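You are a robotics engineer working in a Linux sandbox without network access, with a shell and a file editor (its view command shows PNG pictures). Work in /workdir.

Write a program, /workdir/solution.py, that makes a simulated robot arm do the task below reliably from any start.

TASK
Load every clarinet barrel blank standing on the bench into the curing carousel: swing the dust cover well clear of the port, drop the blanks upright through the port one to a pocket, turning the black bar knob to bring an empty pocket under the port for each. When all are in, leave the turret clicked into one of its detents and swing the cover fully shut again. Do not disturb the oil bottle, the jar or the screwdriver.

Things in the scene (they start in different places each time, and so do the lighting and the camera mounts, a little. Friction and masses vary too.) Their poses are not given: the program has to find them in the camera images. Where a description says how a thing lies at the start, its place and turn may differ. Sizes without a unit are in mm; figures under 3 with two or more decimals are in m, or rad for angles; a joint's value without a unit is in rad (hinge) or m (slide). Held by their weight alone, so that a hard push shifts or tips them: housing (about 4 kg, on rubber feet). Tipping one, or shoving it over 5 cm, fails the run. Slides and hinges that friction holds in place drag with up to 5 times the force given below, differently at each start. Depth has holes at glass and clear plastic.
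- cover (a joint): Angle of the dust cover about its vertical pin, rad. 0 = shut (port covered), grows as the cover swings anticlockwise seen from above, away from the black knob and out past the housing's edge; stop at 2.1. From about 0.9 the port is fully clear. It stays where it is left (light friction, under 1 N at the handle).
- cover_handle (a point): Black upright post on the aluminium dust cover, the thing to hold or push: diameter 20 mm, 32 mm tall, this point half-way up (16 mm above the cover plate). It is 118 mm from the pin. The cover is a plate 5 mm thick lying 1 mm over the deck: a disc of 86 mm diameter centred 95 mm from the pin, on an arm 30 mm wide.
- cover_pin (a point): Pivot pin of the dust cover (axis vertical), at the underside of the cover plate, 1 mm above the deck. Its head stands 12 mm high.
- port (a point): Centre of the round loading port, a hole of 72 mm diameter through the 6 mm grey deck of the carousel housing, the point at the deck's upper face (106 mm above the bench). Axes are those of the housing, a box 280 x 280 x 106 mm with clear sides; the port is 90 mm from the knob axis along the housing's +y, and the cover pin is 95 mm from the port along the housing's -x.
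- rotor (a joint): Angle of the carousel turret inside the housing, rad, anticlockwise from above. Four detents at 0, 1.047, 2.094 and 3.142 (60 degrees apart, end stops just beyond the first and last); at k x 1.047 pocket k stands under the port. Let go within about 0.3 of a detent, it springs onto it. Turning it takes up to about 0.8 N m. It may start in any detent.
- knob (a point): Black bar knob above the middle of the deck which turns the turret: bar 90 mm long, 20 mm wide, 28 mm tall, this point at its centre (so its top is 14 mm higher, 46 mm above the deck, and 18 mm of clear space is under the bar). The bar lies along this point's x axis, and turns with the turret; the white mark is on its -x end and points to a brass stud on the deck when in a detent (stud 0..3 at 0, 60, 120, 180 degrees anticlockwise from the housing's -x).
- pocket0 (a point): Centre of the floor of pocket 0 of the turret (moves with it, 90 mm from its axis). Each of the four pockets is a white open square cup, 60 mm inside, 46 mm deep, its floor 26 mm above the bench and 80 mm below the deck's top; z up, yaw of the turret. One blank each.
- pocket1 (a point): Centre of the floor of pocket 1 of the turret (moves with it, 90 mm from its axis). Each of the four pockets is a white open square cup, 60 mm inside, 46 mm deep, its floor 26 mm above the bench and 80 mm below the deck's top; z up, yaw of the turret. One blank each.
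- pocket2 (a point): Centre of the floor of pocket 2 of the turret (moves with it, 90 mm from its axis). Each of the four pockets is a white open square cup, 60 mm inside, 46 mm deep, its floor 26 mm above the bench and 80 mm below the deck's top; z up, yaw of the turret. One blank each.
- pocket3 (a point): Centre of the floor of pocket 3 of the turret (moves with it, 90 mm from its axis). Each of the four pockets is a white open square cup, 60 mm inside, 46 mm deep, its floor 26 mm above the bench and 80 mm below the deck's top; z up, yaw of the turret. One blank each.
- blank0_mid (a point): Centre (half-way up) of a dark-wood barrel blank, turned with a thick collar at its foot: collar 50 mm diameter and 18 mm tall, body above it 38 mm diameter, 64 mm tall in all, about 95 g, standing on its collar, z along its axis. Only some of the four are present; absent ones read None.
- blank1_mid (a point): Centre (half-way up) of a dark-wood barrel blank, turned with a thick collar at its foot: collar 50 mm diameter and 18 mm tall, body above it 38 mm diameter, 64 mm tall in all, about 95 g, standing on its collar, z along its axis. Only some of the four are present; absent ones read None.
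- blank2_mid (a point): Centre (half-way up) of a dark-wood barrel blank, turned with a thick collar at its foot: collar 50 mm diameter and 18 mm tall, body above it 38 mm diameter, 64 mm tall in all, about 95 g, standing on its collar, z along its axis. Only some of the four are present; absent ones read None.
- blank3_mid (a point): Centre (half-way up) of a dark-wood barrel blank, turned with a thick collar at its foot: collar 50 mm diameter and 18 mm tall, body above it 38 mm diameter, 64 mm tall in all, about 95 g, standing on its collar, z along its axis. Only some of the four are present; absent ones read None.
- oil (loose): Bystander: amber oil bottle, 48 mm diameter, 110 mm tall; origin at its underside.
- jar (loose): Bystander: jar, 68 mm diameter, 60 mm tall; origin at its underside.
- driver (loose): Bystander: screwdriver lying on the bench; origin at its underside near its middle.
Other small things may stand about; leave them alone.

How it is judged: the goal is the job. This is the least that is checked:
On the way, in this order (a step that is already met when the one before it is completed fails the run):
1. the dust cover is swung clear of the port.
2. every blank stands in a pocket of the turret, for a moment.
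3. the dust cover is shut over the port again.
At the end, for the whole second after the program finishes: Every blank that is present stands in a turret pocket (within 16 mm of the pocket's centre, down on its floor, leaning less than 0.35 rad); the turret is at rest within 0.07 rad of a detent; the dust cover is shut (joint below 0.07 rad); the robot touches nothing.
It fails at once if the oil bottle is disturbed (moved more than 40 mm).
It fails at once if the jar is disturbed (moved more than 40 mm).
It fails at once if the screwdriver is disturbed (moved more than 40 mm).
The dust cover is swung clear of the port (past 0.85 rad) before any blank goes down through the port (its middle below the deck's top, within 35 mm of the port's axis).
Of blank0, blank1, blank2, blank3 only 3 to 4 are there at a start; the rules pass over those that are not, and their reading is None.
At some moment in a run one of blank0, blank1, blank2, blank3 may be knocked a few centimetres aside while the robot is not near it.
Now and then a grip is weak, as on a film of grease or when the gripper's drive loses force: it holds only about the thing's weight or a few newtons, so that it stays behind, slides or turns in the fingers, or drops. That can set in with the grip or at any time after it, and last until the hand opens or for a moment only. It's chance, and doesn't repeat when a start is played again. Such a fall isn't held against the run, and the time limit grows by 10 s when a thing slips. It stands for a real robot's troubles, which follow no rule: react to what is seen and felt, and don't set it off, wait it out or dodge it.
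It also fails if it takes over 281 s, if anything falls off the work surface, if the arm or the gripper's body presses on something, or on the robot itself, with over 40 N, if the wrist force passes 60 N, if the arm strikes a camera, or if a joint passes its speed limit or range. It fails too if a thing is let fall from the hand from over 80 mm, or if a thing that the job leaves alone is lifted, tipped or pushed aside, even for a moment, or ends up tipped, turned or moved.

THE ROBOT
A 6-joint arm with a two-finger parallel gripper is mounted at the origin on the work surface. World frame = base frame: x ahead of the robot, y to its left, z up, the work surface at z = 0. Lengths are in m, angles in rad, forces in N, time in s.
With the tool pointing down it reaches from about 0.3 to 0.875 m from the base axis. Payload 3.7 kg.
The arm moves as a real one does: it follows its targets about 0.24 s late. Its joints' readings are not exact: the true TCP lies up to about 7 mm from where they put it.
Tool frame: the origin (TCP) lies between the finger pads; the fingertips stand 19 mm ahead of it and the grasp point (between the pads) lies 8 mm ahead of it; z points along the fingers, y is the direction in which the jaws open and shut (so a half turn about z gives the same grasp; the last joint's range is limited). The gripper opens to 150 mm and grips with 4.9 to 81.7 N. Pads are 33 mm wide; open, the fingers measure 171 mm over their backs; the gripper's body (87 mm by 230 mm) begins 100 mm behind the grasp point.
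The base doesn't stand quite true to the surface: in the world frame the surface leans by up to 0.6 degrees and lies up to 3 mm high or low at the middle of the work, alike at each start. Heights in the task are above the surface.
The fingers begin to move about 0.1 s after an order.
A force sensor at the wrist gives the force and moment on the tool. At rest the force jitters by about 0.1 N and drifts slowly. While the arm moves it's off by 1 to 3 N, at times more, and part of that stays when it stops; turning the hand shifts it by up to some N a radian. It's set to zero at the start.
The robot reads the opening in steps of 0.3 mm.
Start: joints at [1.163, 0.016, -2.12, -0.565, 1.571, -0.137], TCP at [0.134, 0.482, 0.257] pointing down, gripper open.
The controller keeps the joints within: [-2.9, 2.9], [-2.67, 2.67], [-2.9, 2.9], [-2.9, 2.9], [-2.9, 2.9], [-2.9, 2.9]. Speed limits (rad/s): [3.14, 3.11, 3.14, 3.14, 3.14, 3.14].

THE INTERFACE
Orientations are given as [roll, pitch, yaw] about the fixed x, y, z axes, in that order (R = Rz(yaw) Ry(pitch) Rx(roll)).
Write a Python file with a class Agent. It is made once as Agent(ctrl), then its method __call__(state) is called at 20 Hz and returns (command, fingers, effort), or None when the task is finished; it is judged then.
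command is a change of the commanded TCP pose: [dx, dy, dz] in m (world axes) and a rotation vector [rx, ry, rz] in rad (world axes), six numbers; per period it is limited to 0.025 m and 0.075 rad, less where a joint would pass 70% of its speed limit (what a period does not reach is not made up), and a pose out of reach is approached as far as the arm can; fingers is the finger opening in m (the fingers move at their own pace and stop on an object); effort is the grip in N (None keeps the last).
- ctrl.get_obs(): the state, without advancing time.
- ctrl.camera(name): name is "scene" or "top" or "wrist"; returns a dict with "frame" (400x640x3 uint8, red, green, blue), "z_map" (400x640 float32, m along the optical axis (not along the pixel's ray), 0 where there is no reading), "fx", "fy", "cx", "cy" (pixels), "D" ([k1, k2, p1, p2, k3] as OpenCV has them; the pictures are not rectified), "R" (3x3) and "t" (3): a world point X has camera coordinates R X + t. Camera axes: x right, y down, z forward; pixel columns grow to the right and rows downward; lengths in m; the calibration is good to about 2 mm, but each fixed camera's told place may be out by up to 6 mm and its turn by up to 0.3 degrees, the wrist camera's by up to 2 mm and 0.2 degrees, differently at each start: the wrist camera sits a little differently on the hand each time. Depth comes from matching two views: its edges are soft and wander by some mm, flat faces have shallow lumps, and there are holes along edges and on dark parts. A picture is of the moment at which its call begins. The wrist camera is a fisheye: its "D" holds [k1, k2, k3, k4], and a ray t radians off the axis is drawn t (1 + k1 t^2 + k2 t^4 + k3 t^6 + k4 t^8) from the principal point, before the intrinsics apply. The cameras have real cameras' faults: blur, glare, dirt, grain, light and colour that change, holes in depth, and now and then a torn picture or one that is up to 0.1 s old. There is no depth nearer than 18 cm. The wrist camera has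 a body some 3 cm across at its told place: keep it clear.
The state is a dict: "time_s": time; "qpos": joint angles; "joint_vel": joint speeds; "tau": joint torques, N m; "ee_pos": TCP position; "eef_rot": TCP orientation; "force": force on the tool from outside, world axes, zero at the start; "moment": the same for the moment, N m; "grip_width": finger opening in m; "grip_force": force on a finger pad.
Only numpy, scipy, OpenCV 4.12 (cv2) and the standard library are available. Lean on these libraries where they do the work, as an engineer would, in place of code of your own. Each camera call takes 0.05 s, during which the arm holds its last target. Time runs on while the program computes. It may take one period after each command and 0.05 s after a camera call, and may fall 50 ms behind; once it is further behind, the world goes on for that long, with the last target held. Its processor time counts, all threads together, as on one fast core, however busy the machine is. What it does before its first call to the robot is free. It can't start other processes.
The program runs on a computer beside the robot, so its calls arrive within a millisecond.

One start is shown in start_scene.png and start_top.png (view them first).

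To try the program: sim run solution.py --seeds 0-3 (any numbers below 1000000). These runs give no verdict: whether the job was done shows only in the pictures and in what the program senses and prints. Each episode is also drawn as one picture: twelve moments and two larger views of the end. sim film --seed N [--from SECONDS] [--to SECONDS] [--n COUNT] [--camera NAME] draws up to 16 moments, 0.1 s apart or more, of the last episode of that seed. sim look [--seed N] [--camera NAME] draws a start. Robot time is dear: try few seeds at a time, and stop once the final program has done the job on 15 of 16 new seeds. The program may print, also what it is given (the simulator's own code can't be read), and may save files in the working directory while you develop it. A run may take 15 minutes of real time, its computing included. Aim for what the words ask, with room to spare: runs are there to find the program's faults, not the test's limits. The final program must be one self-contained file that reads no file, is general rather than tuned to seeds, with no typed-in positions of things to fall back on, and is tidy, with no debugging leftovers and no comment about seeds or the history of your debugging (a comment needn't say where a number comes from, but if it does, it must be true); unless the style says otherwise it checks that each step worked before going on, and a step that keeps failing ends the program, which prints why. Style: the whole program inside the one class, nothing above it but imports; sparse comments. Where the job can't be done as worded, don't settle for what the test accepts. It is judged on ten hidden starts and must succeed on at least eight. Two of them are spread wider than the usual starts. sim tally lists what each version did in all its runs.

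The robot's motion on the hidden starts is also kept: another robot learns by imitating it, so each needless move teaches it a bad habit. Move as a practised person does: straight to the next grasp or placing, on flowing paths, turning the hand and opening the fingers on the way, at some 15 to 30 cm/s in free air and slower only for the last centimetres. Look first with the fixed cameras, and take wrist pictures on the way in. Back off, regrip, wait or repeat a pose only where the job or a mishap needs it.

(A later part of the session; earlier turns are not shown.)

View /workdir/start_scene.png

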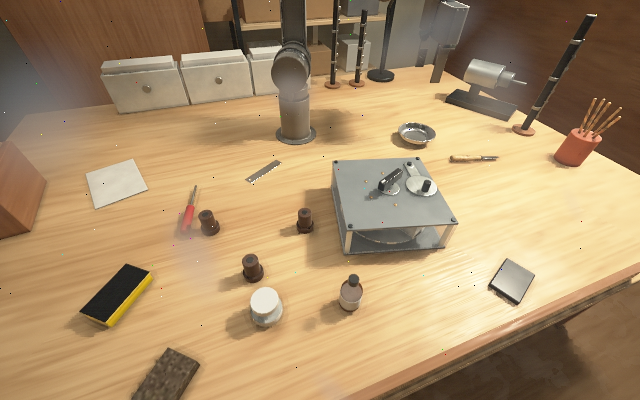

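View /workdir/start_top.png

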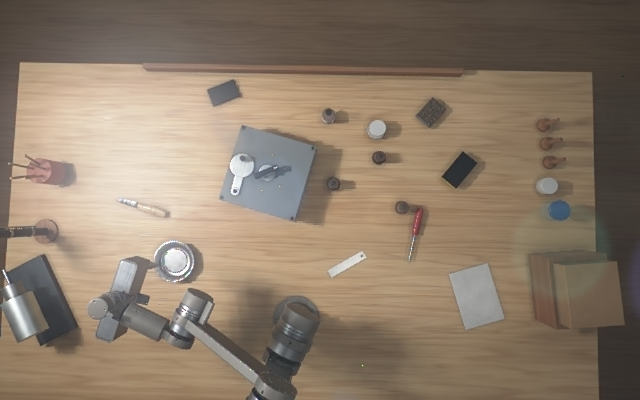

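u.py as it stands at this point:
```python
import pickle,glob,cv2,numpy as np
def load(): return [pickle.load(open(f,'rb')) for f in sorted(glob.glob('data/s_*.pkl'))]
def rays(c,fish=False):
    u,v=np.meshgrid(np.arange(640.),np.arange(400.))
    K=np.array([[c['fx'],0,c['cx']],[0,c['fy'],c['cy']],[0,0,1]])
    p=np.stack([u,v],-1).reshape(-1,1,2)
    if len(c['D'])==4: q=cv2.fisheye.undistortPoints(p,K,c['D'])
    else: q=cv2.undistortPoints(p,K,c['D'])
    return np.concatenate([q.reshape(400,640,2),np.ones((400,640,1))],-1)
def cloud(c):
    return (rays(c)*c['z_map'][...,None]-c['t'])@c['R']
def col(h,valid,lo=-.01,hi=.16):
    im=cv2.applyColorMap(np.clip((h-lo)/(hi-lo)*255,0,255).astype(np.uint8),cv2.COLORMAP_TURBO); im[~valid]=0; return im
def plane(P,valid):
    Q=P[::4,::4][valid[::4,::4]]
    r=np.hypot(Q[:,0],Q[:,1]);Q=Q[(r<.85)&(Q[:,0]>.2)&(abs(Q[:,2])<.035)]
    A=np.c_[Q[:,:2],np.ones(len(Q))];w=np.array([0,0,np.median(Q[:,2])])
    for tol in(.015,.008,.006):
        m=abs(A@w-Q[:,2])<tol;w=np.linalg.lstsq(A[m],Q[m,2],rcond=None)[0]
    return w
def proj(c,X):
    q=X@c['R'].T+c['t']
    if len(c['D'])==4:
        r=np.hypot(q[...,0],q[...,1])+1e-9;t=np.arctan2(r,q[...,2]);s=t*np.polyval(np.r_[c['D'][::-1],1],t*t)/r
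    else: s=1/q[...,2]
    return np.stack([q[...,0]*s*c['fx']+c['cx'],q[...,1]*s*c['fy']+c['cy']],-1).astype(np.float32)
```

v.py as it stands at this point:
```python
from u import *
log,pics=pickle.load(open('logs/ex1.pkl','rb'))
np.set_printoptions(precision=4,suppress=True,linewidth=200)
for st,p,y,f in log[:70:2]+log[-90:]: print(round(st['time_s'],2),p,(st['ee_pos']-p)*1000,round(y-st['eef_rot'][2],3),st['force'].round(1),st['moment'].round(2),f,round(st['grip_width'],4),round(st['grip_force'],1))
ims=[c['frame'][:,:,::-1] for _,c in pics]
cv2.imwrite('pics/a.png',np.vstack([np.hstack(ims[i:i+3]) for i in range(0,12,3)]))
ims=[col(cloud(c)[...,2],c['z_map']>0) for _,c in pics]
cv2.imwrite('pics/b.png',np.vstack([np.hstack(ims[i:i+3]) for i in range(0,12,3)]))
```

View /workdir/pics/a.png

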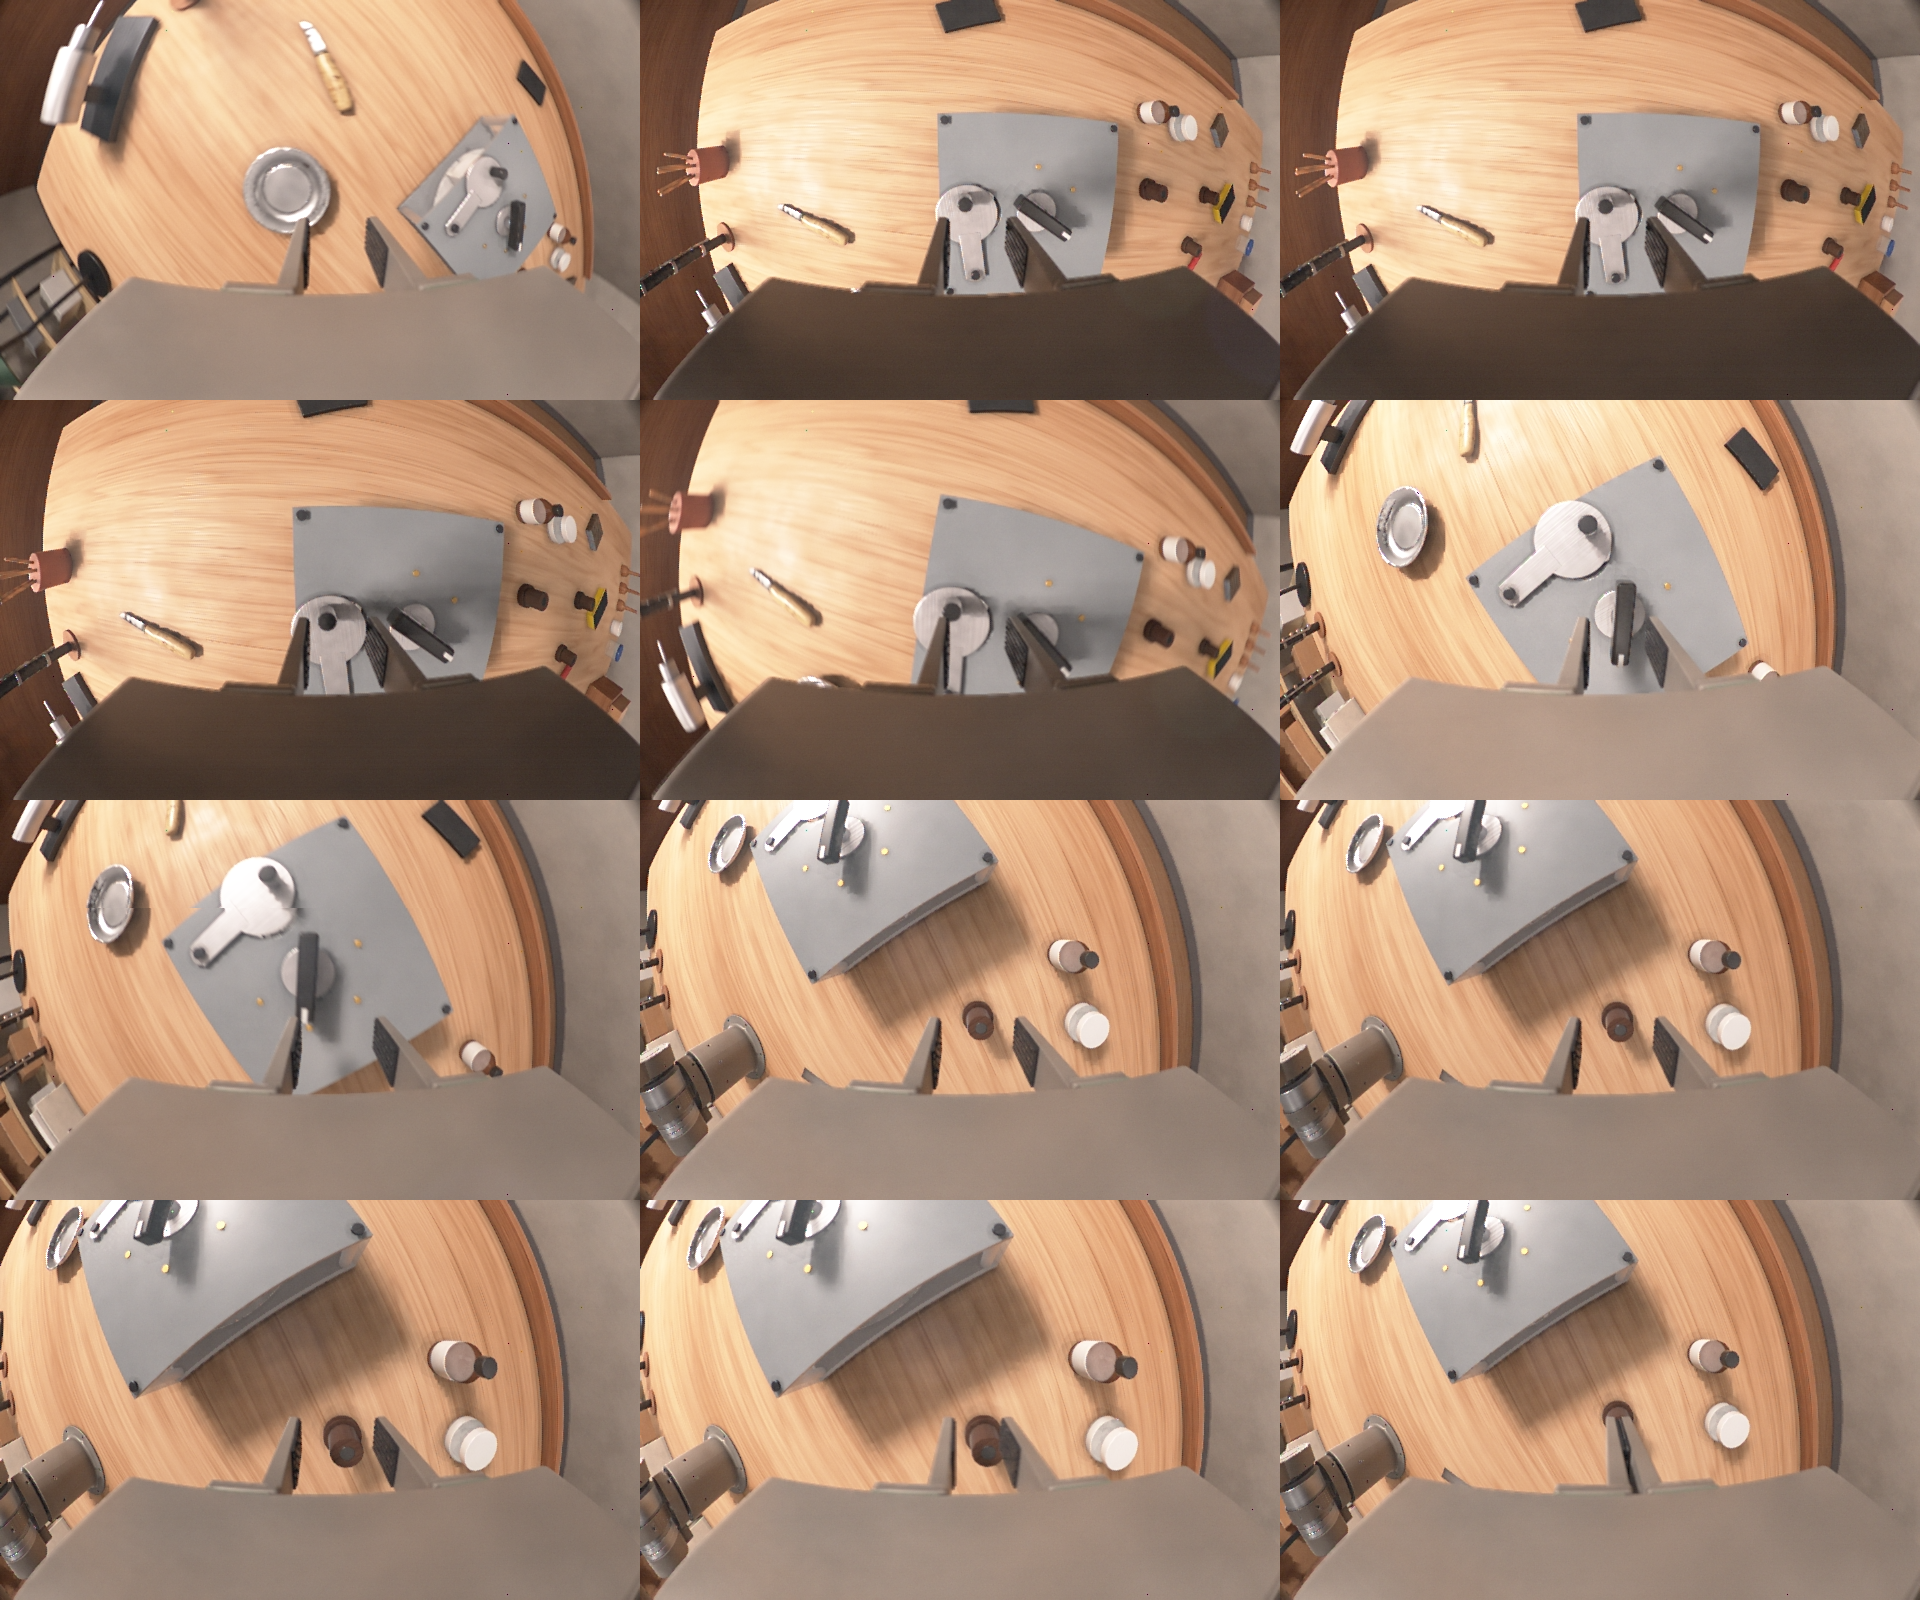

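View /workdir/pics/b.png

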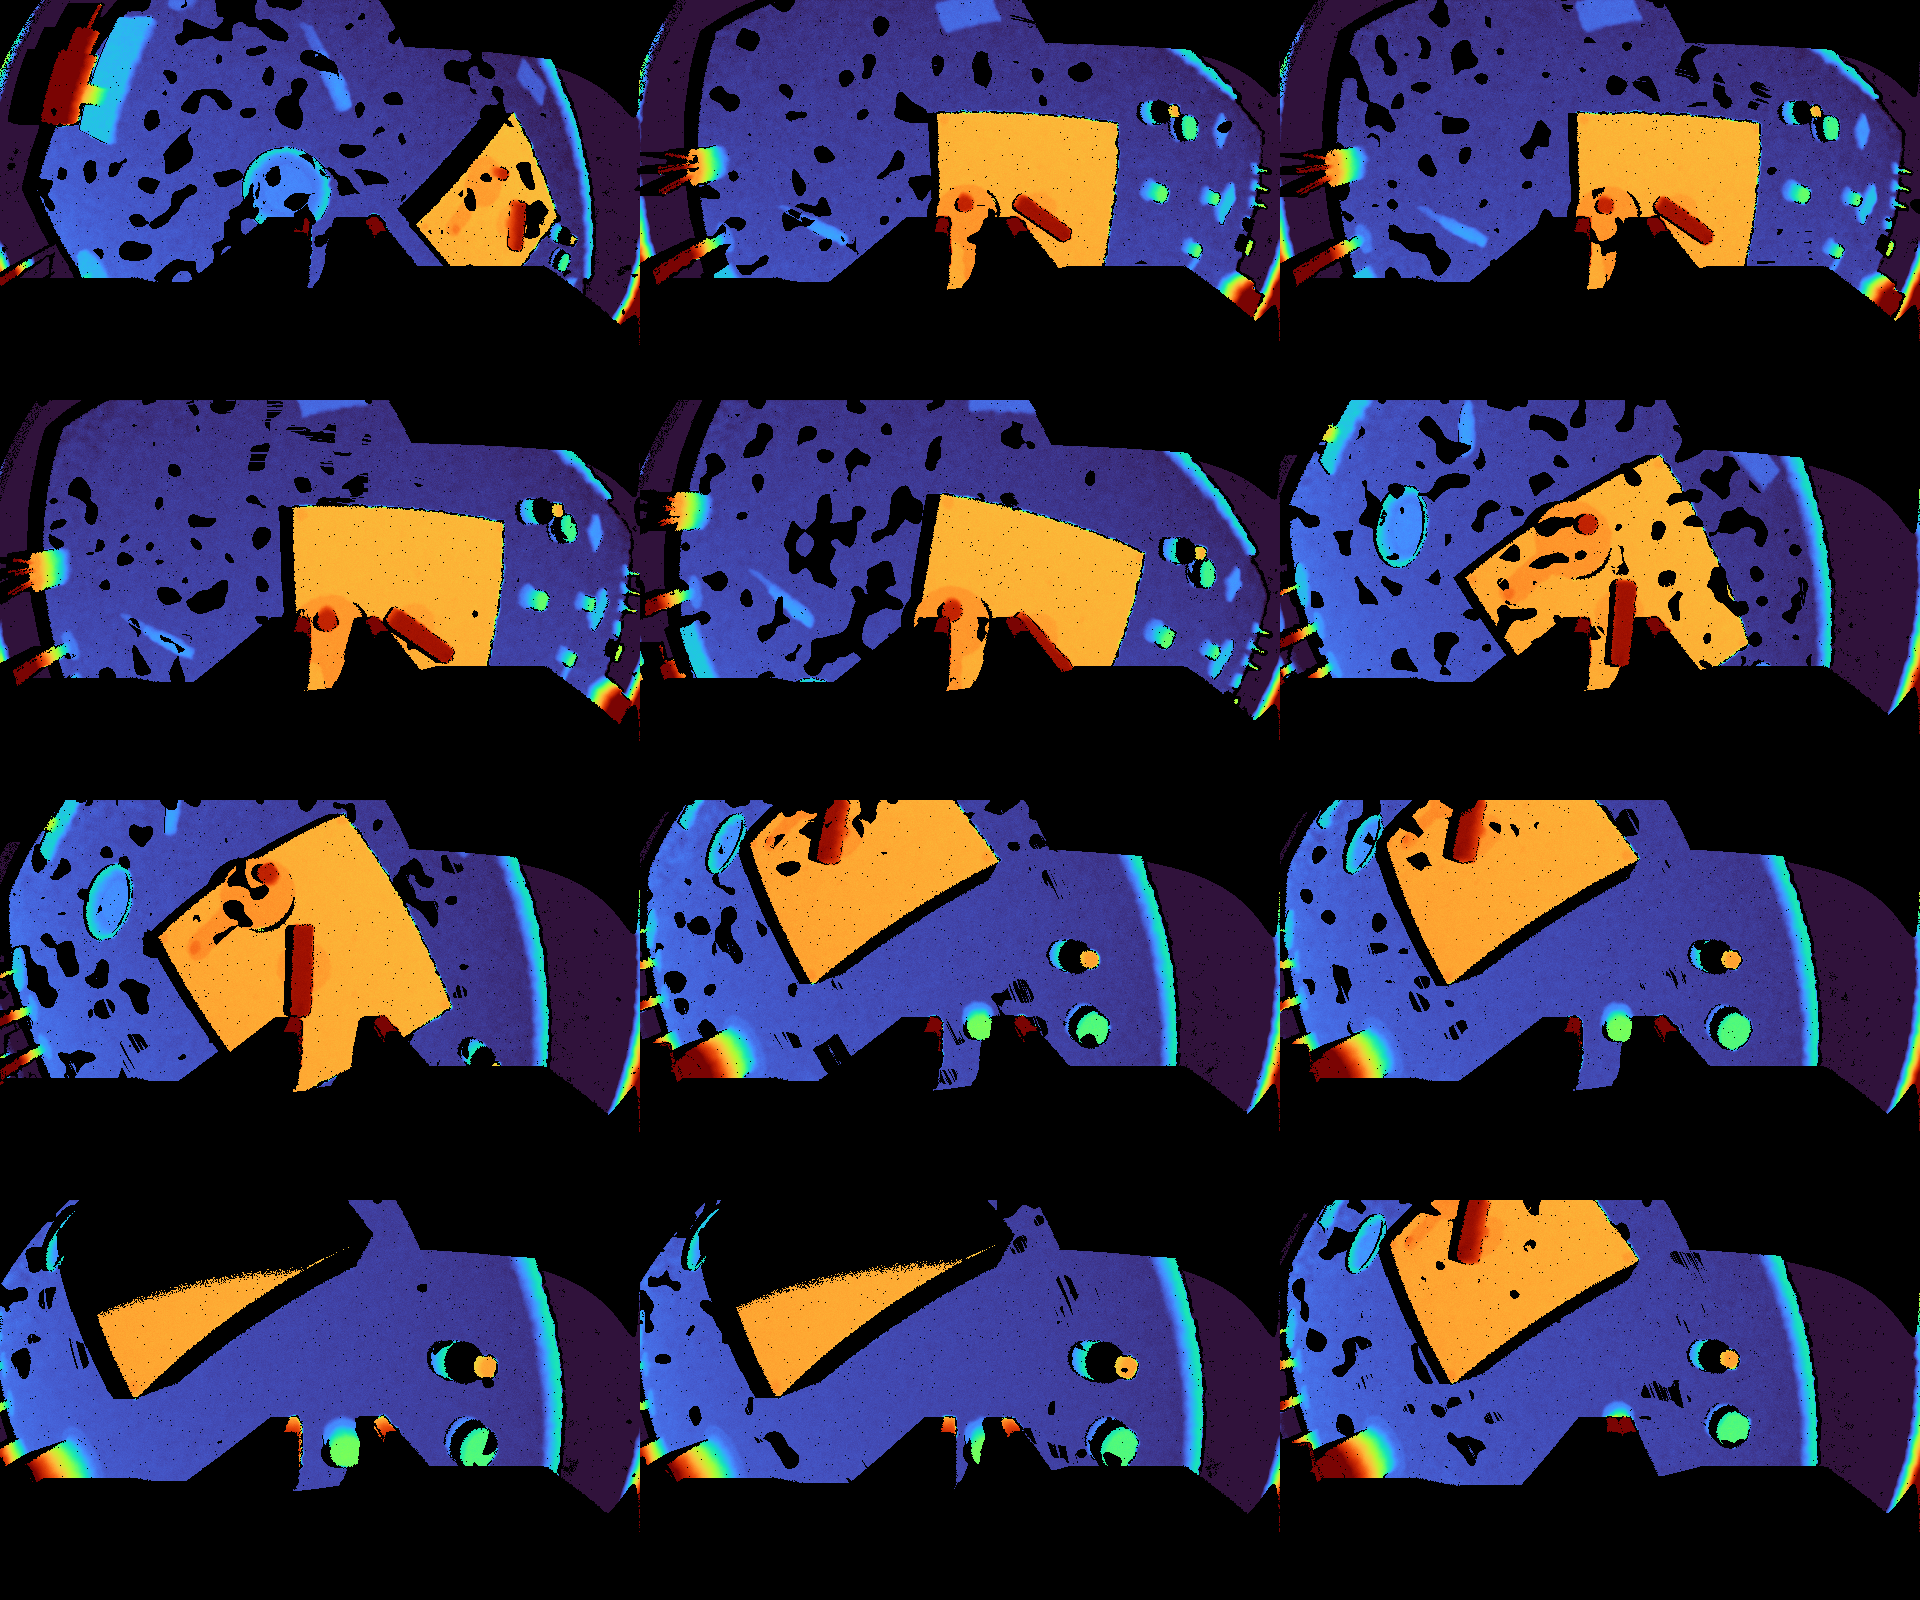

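```bash
cd /workdir; cat > v.py <<'E'
from u import *
log,pics=pickle.load(open('logs/ex1.pkl','rb'))
out=[]
for i in (1,5,6):
    st,c=pics[i];P=cloud(c);v=(c['z_map']>0)&(abs(P[...,2]-.106)<.008)&(np.hypot(P[...,0]-.487,P[...,1]-.179)<.18)
    Q=P[v];A=np.c_[Q[:,:2],np.ones(len(Q))];w=np.array([0,0,np.median(Q[:,2])])
    for tol in(.005,.002,.0015):
        m=abs(A@w-Q[:,2])<tol;w=np.linalg.lstsq(A[m],Q[m,2],rcond=None)[0]
    print(w,w@[.498,.08,1],(A@w-Q[:,2])[m].std())
    a=.112;u,vv=np.meshgrid(np.arange(-.16,.16,.0005),np.arange(.16,-.16,-.0005))
    x=.487+u*np.cos(a)-vv*np.sin(a);y=.179+u*np.sin(a)+vv*np.cos(a)
    uv=proj(c,np.stack([x,y,x*w[0]+y*w[1]+w[2]],-1))
    out.append(cv2.remap(c['frame'][:,:,::-1].copy(),uv,None,2))
o2=[cv2.resize(pics[i][1]['frame'][170:298,270:398,::-1],None,fx=5,fy=5,interpolation=2) for i in(7,9,11)]
cv2.imwrite('pics/a.png',np.vstack([np.hstack(out),np.hstack(o2)]))
# FK fit
from scipy.spatial.transform import Rotation as Ro
for st,p,y,f in log[::25]: print(st['qpos'].round(3),st['ee_pos'].round(3),st['eef_rot'].round(3))
E
python3 v.py
```

View /workdir/pics/a.png

```text
[-0.01258197  0.00119436  0.11267531] 0.10650504327722567 0.0006788871867112445
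[-0.01362066 -0.00207338  0.11410813] 0.10715917040235733 0.0006552484413432481
[-0.01314834 -0.00093512  0.11404056] 0.10741788021266467 0.0006646102031889964
[ 1.163  0.016 -2.12  -0.564  1.571 -0.137] [0.134 0.481 0.257] [-3.141e+00  2.000e-03  1.300e+00]
[ 0.824 -0.014 -2.158 -0.574  1.571 -0.011] [0.277 0.4   0.255] [ 3.142e+00 -1.000e-03  8.350e-01]
[ 0.397  0.169 -1.969 -0.568  1.571  0.247] [0.488 0.278 0.251] [-3.142 -0.     0.15 ]
[ 0.378  0.224 -1.997 -0.65   1.571  0.265] [0.5   0.272 0.224] [3.141 0.    0.112]
[ 0.374  0.29  -2.061 -0.778  1.571  0.229] [0.499 0.269 0.185] [3.141e+00 2.000e-03 1.450e-01]
[ 0.223  0.173 -2.183 -0.785  1.571 -0.926] [0.487 0.18  0.195] [-3.141  0.     1.149]
[-0.023  0.163 -2.183 -0.776  1.571 -1.181] [0.515 0.056 0.198] [ 3.141 -0.     1.158]
[-0.3    0.243 -2.064 -0.737  1.571 -1.46 ] [ 0.55  -0.099  0.201] [3.142 0.    1.16 ]
[-0.301  0.413 -2.161 -1.005  1.571 -1.46 ] [ 0.55  -0.1    0.122] [ 3.141 -0.     1.159]
[-0.301  0.255 -2.073 -0.76   1.571 -1.46 ] [ 0.551 -0.1    0.195] [ 3.138 -0.     1.159]
[-0.199  0.192 -2.133 -0.754  1.571 -0.992] [ 0.533 -0.038  0.201] [-3.141e+00  1.000e-03  7.930e-01]
[ 0.024  0.13  -2.215 -0.773  1.571 -0.089] [0.498 0.08  0.201] [-3.142  0.     0.112]
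[ 0.024  0.274 -2.302 -1.006  1.571 -0.088] [0.499 0.08  0.141] [ 3.142e+00 -1.000e-03  1.120e-01]
[ 0.024  0.289 -2.309 -1.026  1.571 -0.088] [0.498 0.08  0.136] [-3.142  0.     0.112]
[ 0.024  0.31  -2.317 -1.056  1.571 -0.088] [0.498 0.08  0.128] [-3.142 -0.     0.112]
[ 0.024  0.321 -2.323 -1.076  1.571 -0.088] [0.499 0.08  0.125] [ 3.141e+00 -3.000e-03  1.120e-01]
```

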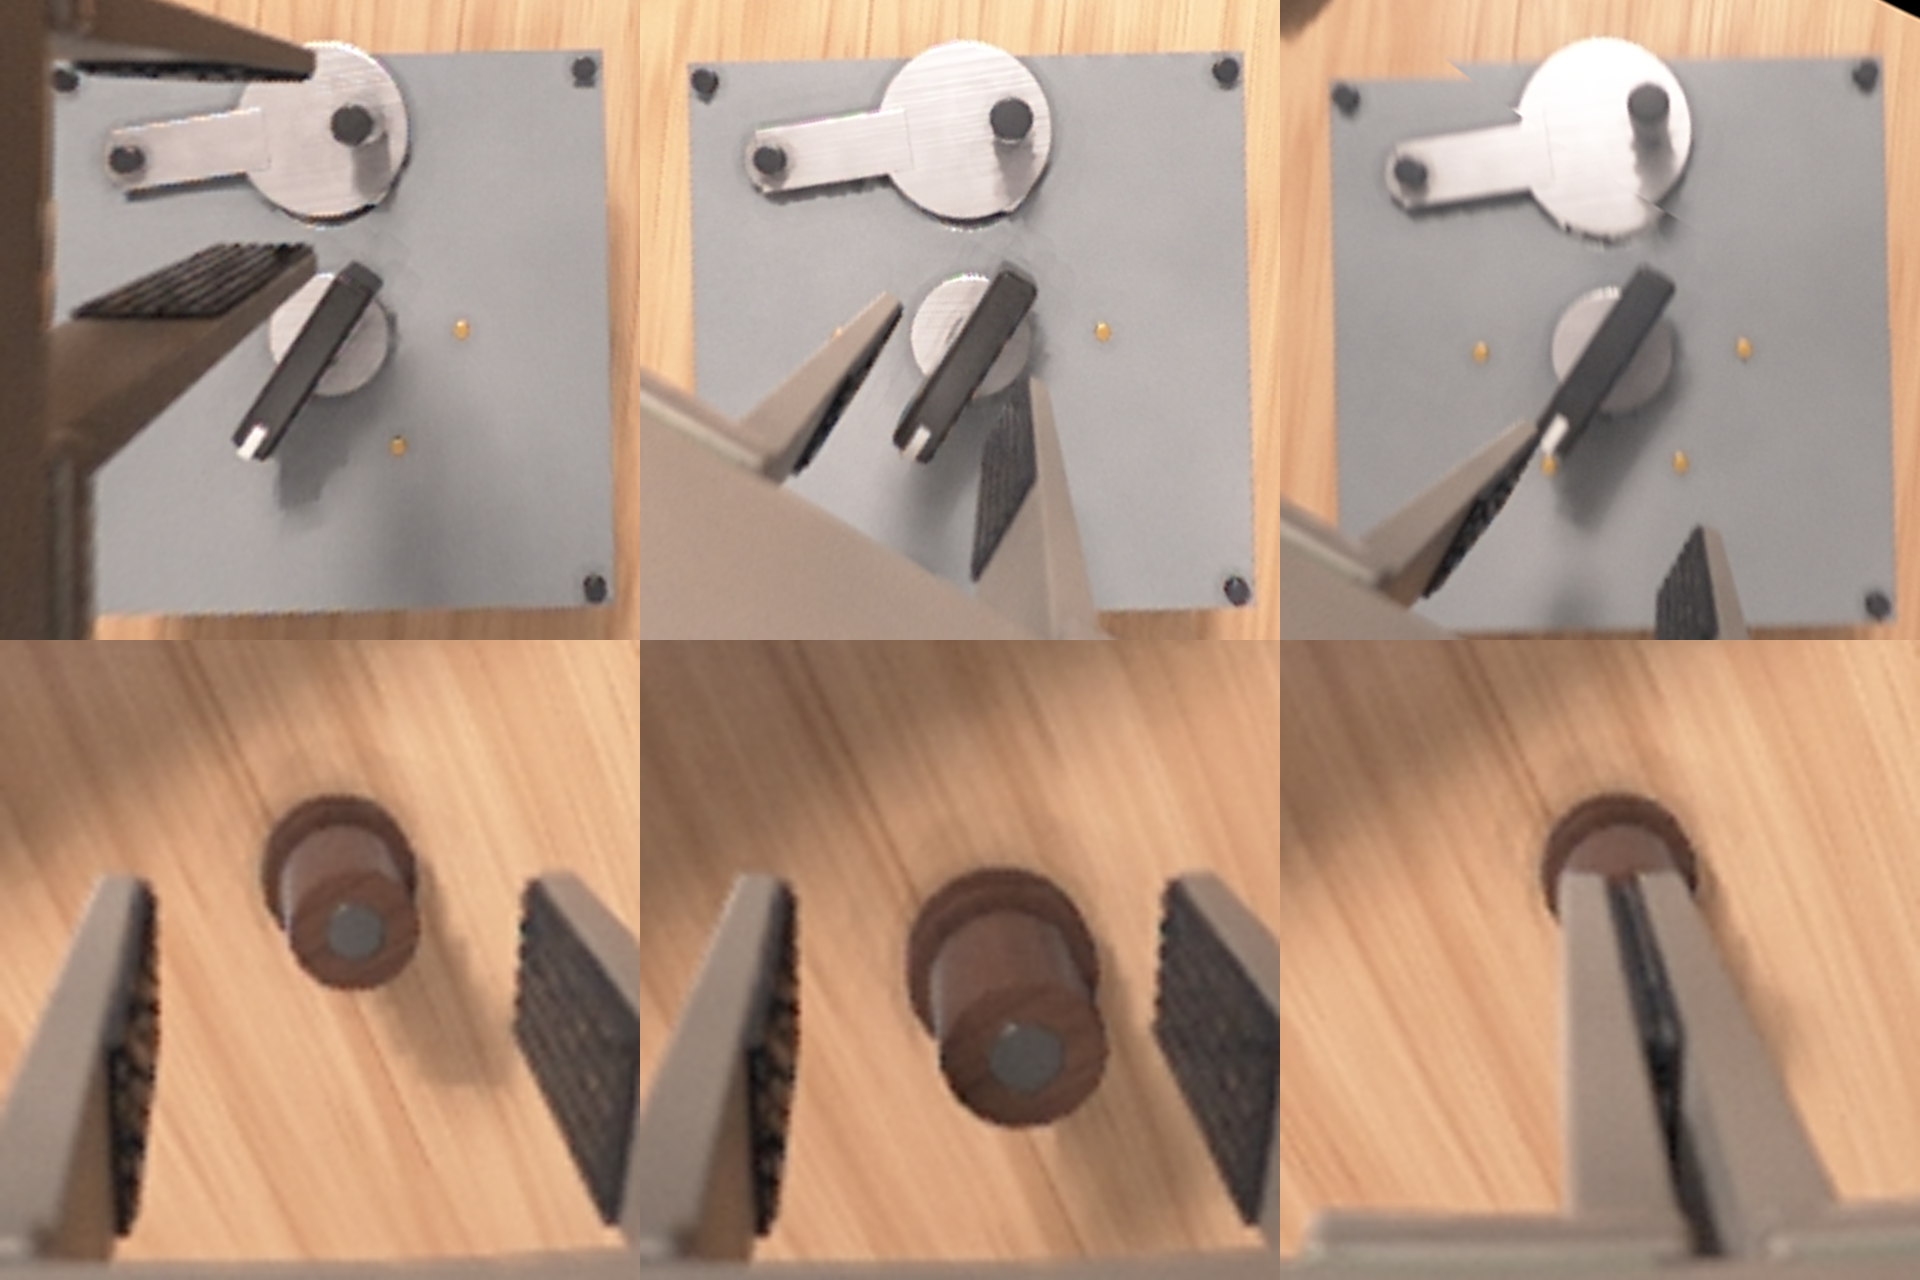

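```bash
cd /workdir; cat > v.py <<'E'
from u import *
import time
from scipy.optimize import least_squares
log,pics=pickle.load(open('logs/ex1.pkl','rb'))
t=np.array([l[0]['time_s'] for l in log]);P=np.array([l[0]['ee_pos'] for l in log]);C=np.array([l[1] for l in log])
tc=np.r_[t[1:]-.05,t[-1]]
tt=np.arange(0,15,.002)
from scipy.signal import lfilter
def sim(x):
    d,t1,t2=x
    U=np.stack([np.interp(tt-d,np.ravel(np.c_[tc,tc+.0499]),np.ravel(np.c_[np.r_[C[0,k],C[:-1,k]],C[:,k]])) for k in range(3)],1)-C[0]
    for ta in(t1,t2):
        a=np.exp(-.002/abs(ta));U=lfilter([1-a],[1,-a],U,axis=0)
    m=t<15
    return (np.stack([np.interp(t[m],tt,U[:,k]) for k in range(3)],1)+C[0]-P[m]).ravel()
r=least_squares(sim,[.05,.12,.03]);print(r.x,r.fun.std(),abs(r.fun).max())
X=np.random.rand(60000,1,3)+[0,0,1];K=np.eye(3)
t0=time.time();cv2.projectPoints(X,np.zeros(3),np.zeros(3),K,np.zeros(5));print(time.time()-t0)
t0=time.time();cv2.fisheye.distortPoints(X[...,:2].copy(),K,np.zeros(4));print(time.time()-t0)
t0=time.time();rays(pics[0][1]);print(time.time()-t0)
t0=time.time();rays(load()[0]['top'][0]);print(time.time()-t0)
# finger silhouette in tool frame
from scipy.spatial.transform import Rotation as Ro
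out=[]
for i in (1,7):
  st,c=pics[i];R=Ro.from_euler('xyz',st['eef_rot']).as_matrix();w=st['grip_width']/2
  im=cv2.resize(c['frame'][:,:,::-1],None,fx=3,fy=3,interpolation=2)
  pts=[(x,s*(w+y),z) for s in(-1,1) for x,y,z in[(.0165,0,.019),(-.0165,0,.019),(.0165,.0105,.019),(.0165,0,-.04),(-.0165,0,-.04),(.0165,.02,-.08),(.0165,0,-.08)]]+[(.0435,y,-.092) for y in np.linspace(-.115,.115,12)]
  for u in proj(c,np.array(pts)@R.T+st['ee_pos']): cv2.circle(im,tuple(int(v) for v in u*3+1),3,(0,255,0),-1)
  out.append(im[550:1000])
cv2.imwrite('pics/a.png',np.vstack(out))
E
python3 v.py
```

View /workdir/pics/a.png

```text
[1.05629585e-01 1.31266542e-01 1.01869156e-04] 0.0004183424037047368 0.0019019874138560822
0.033226728439331055
0.0015327930450439453
0.01911616325378418
0.20568299293518066
```

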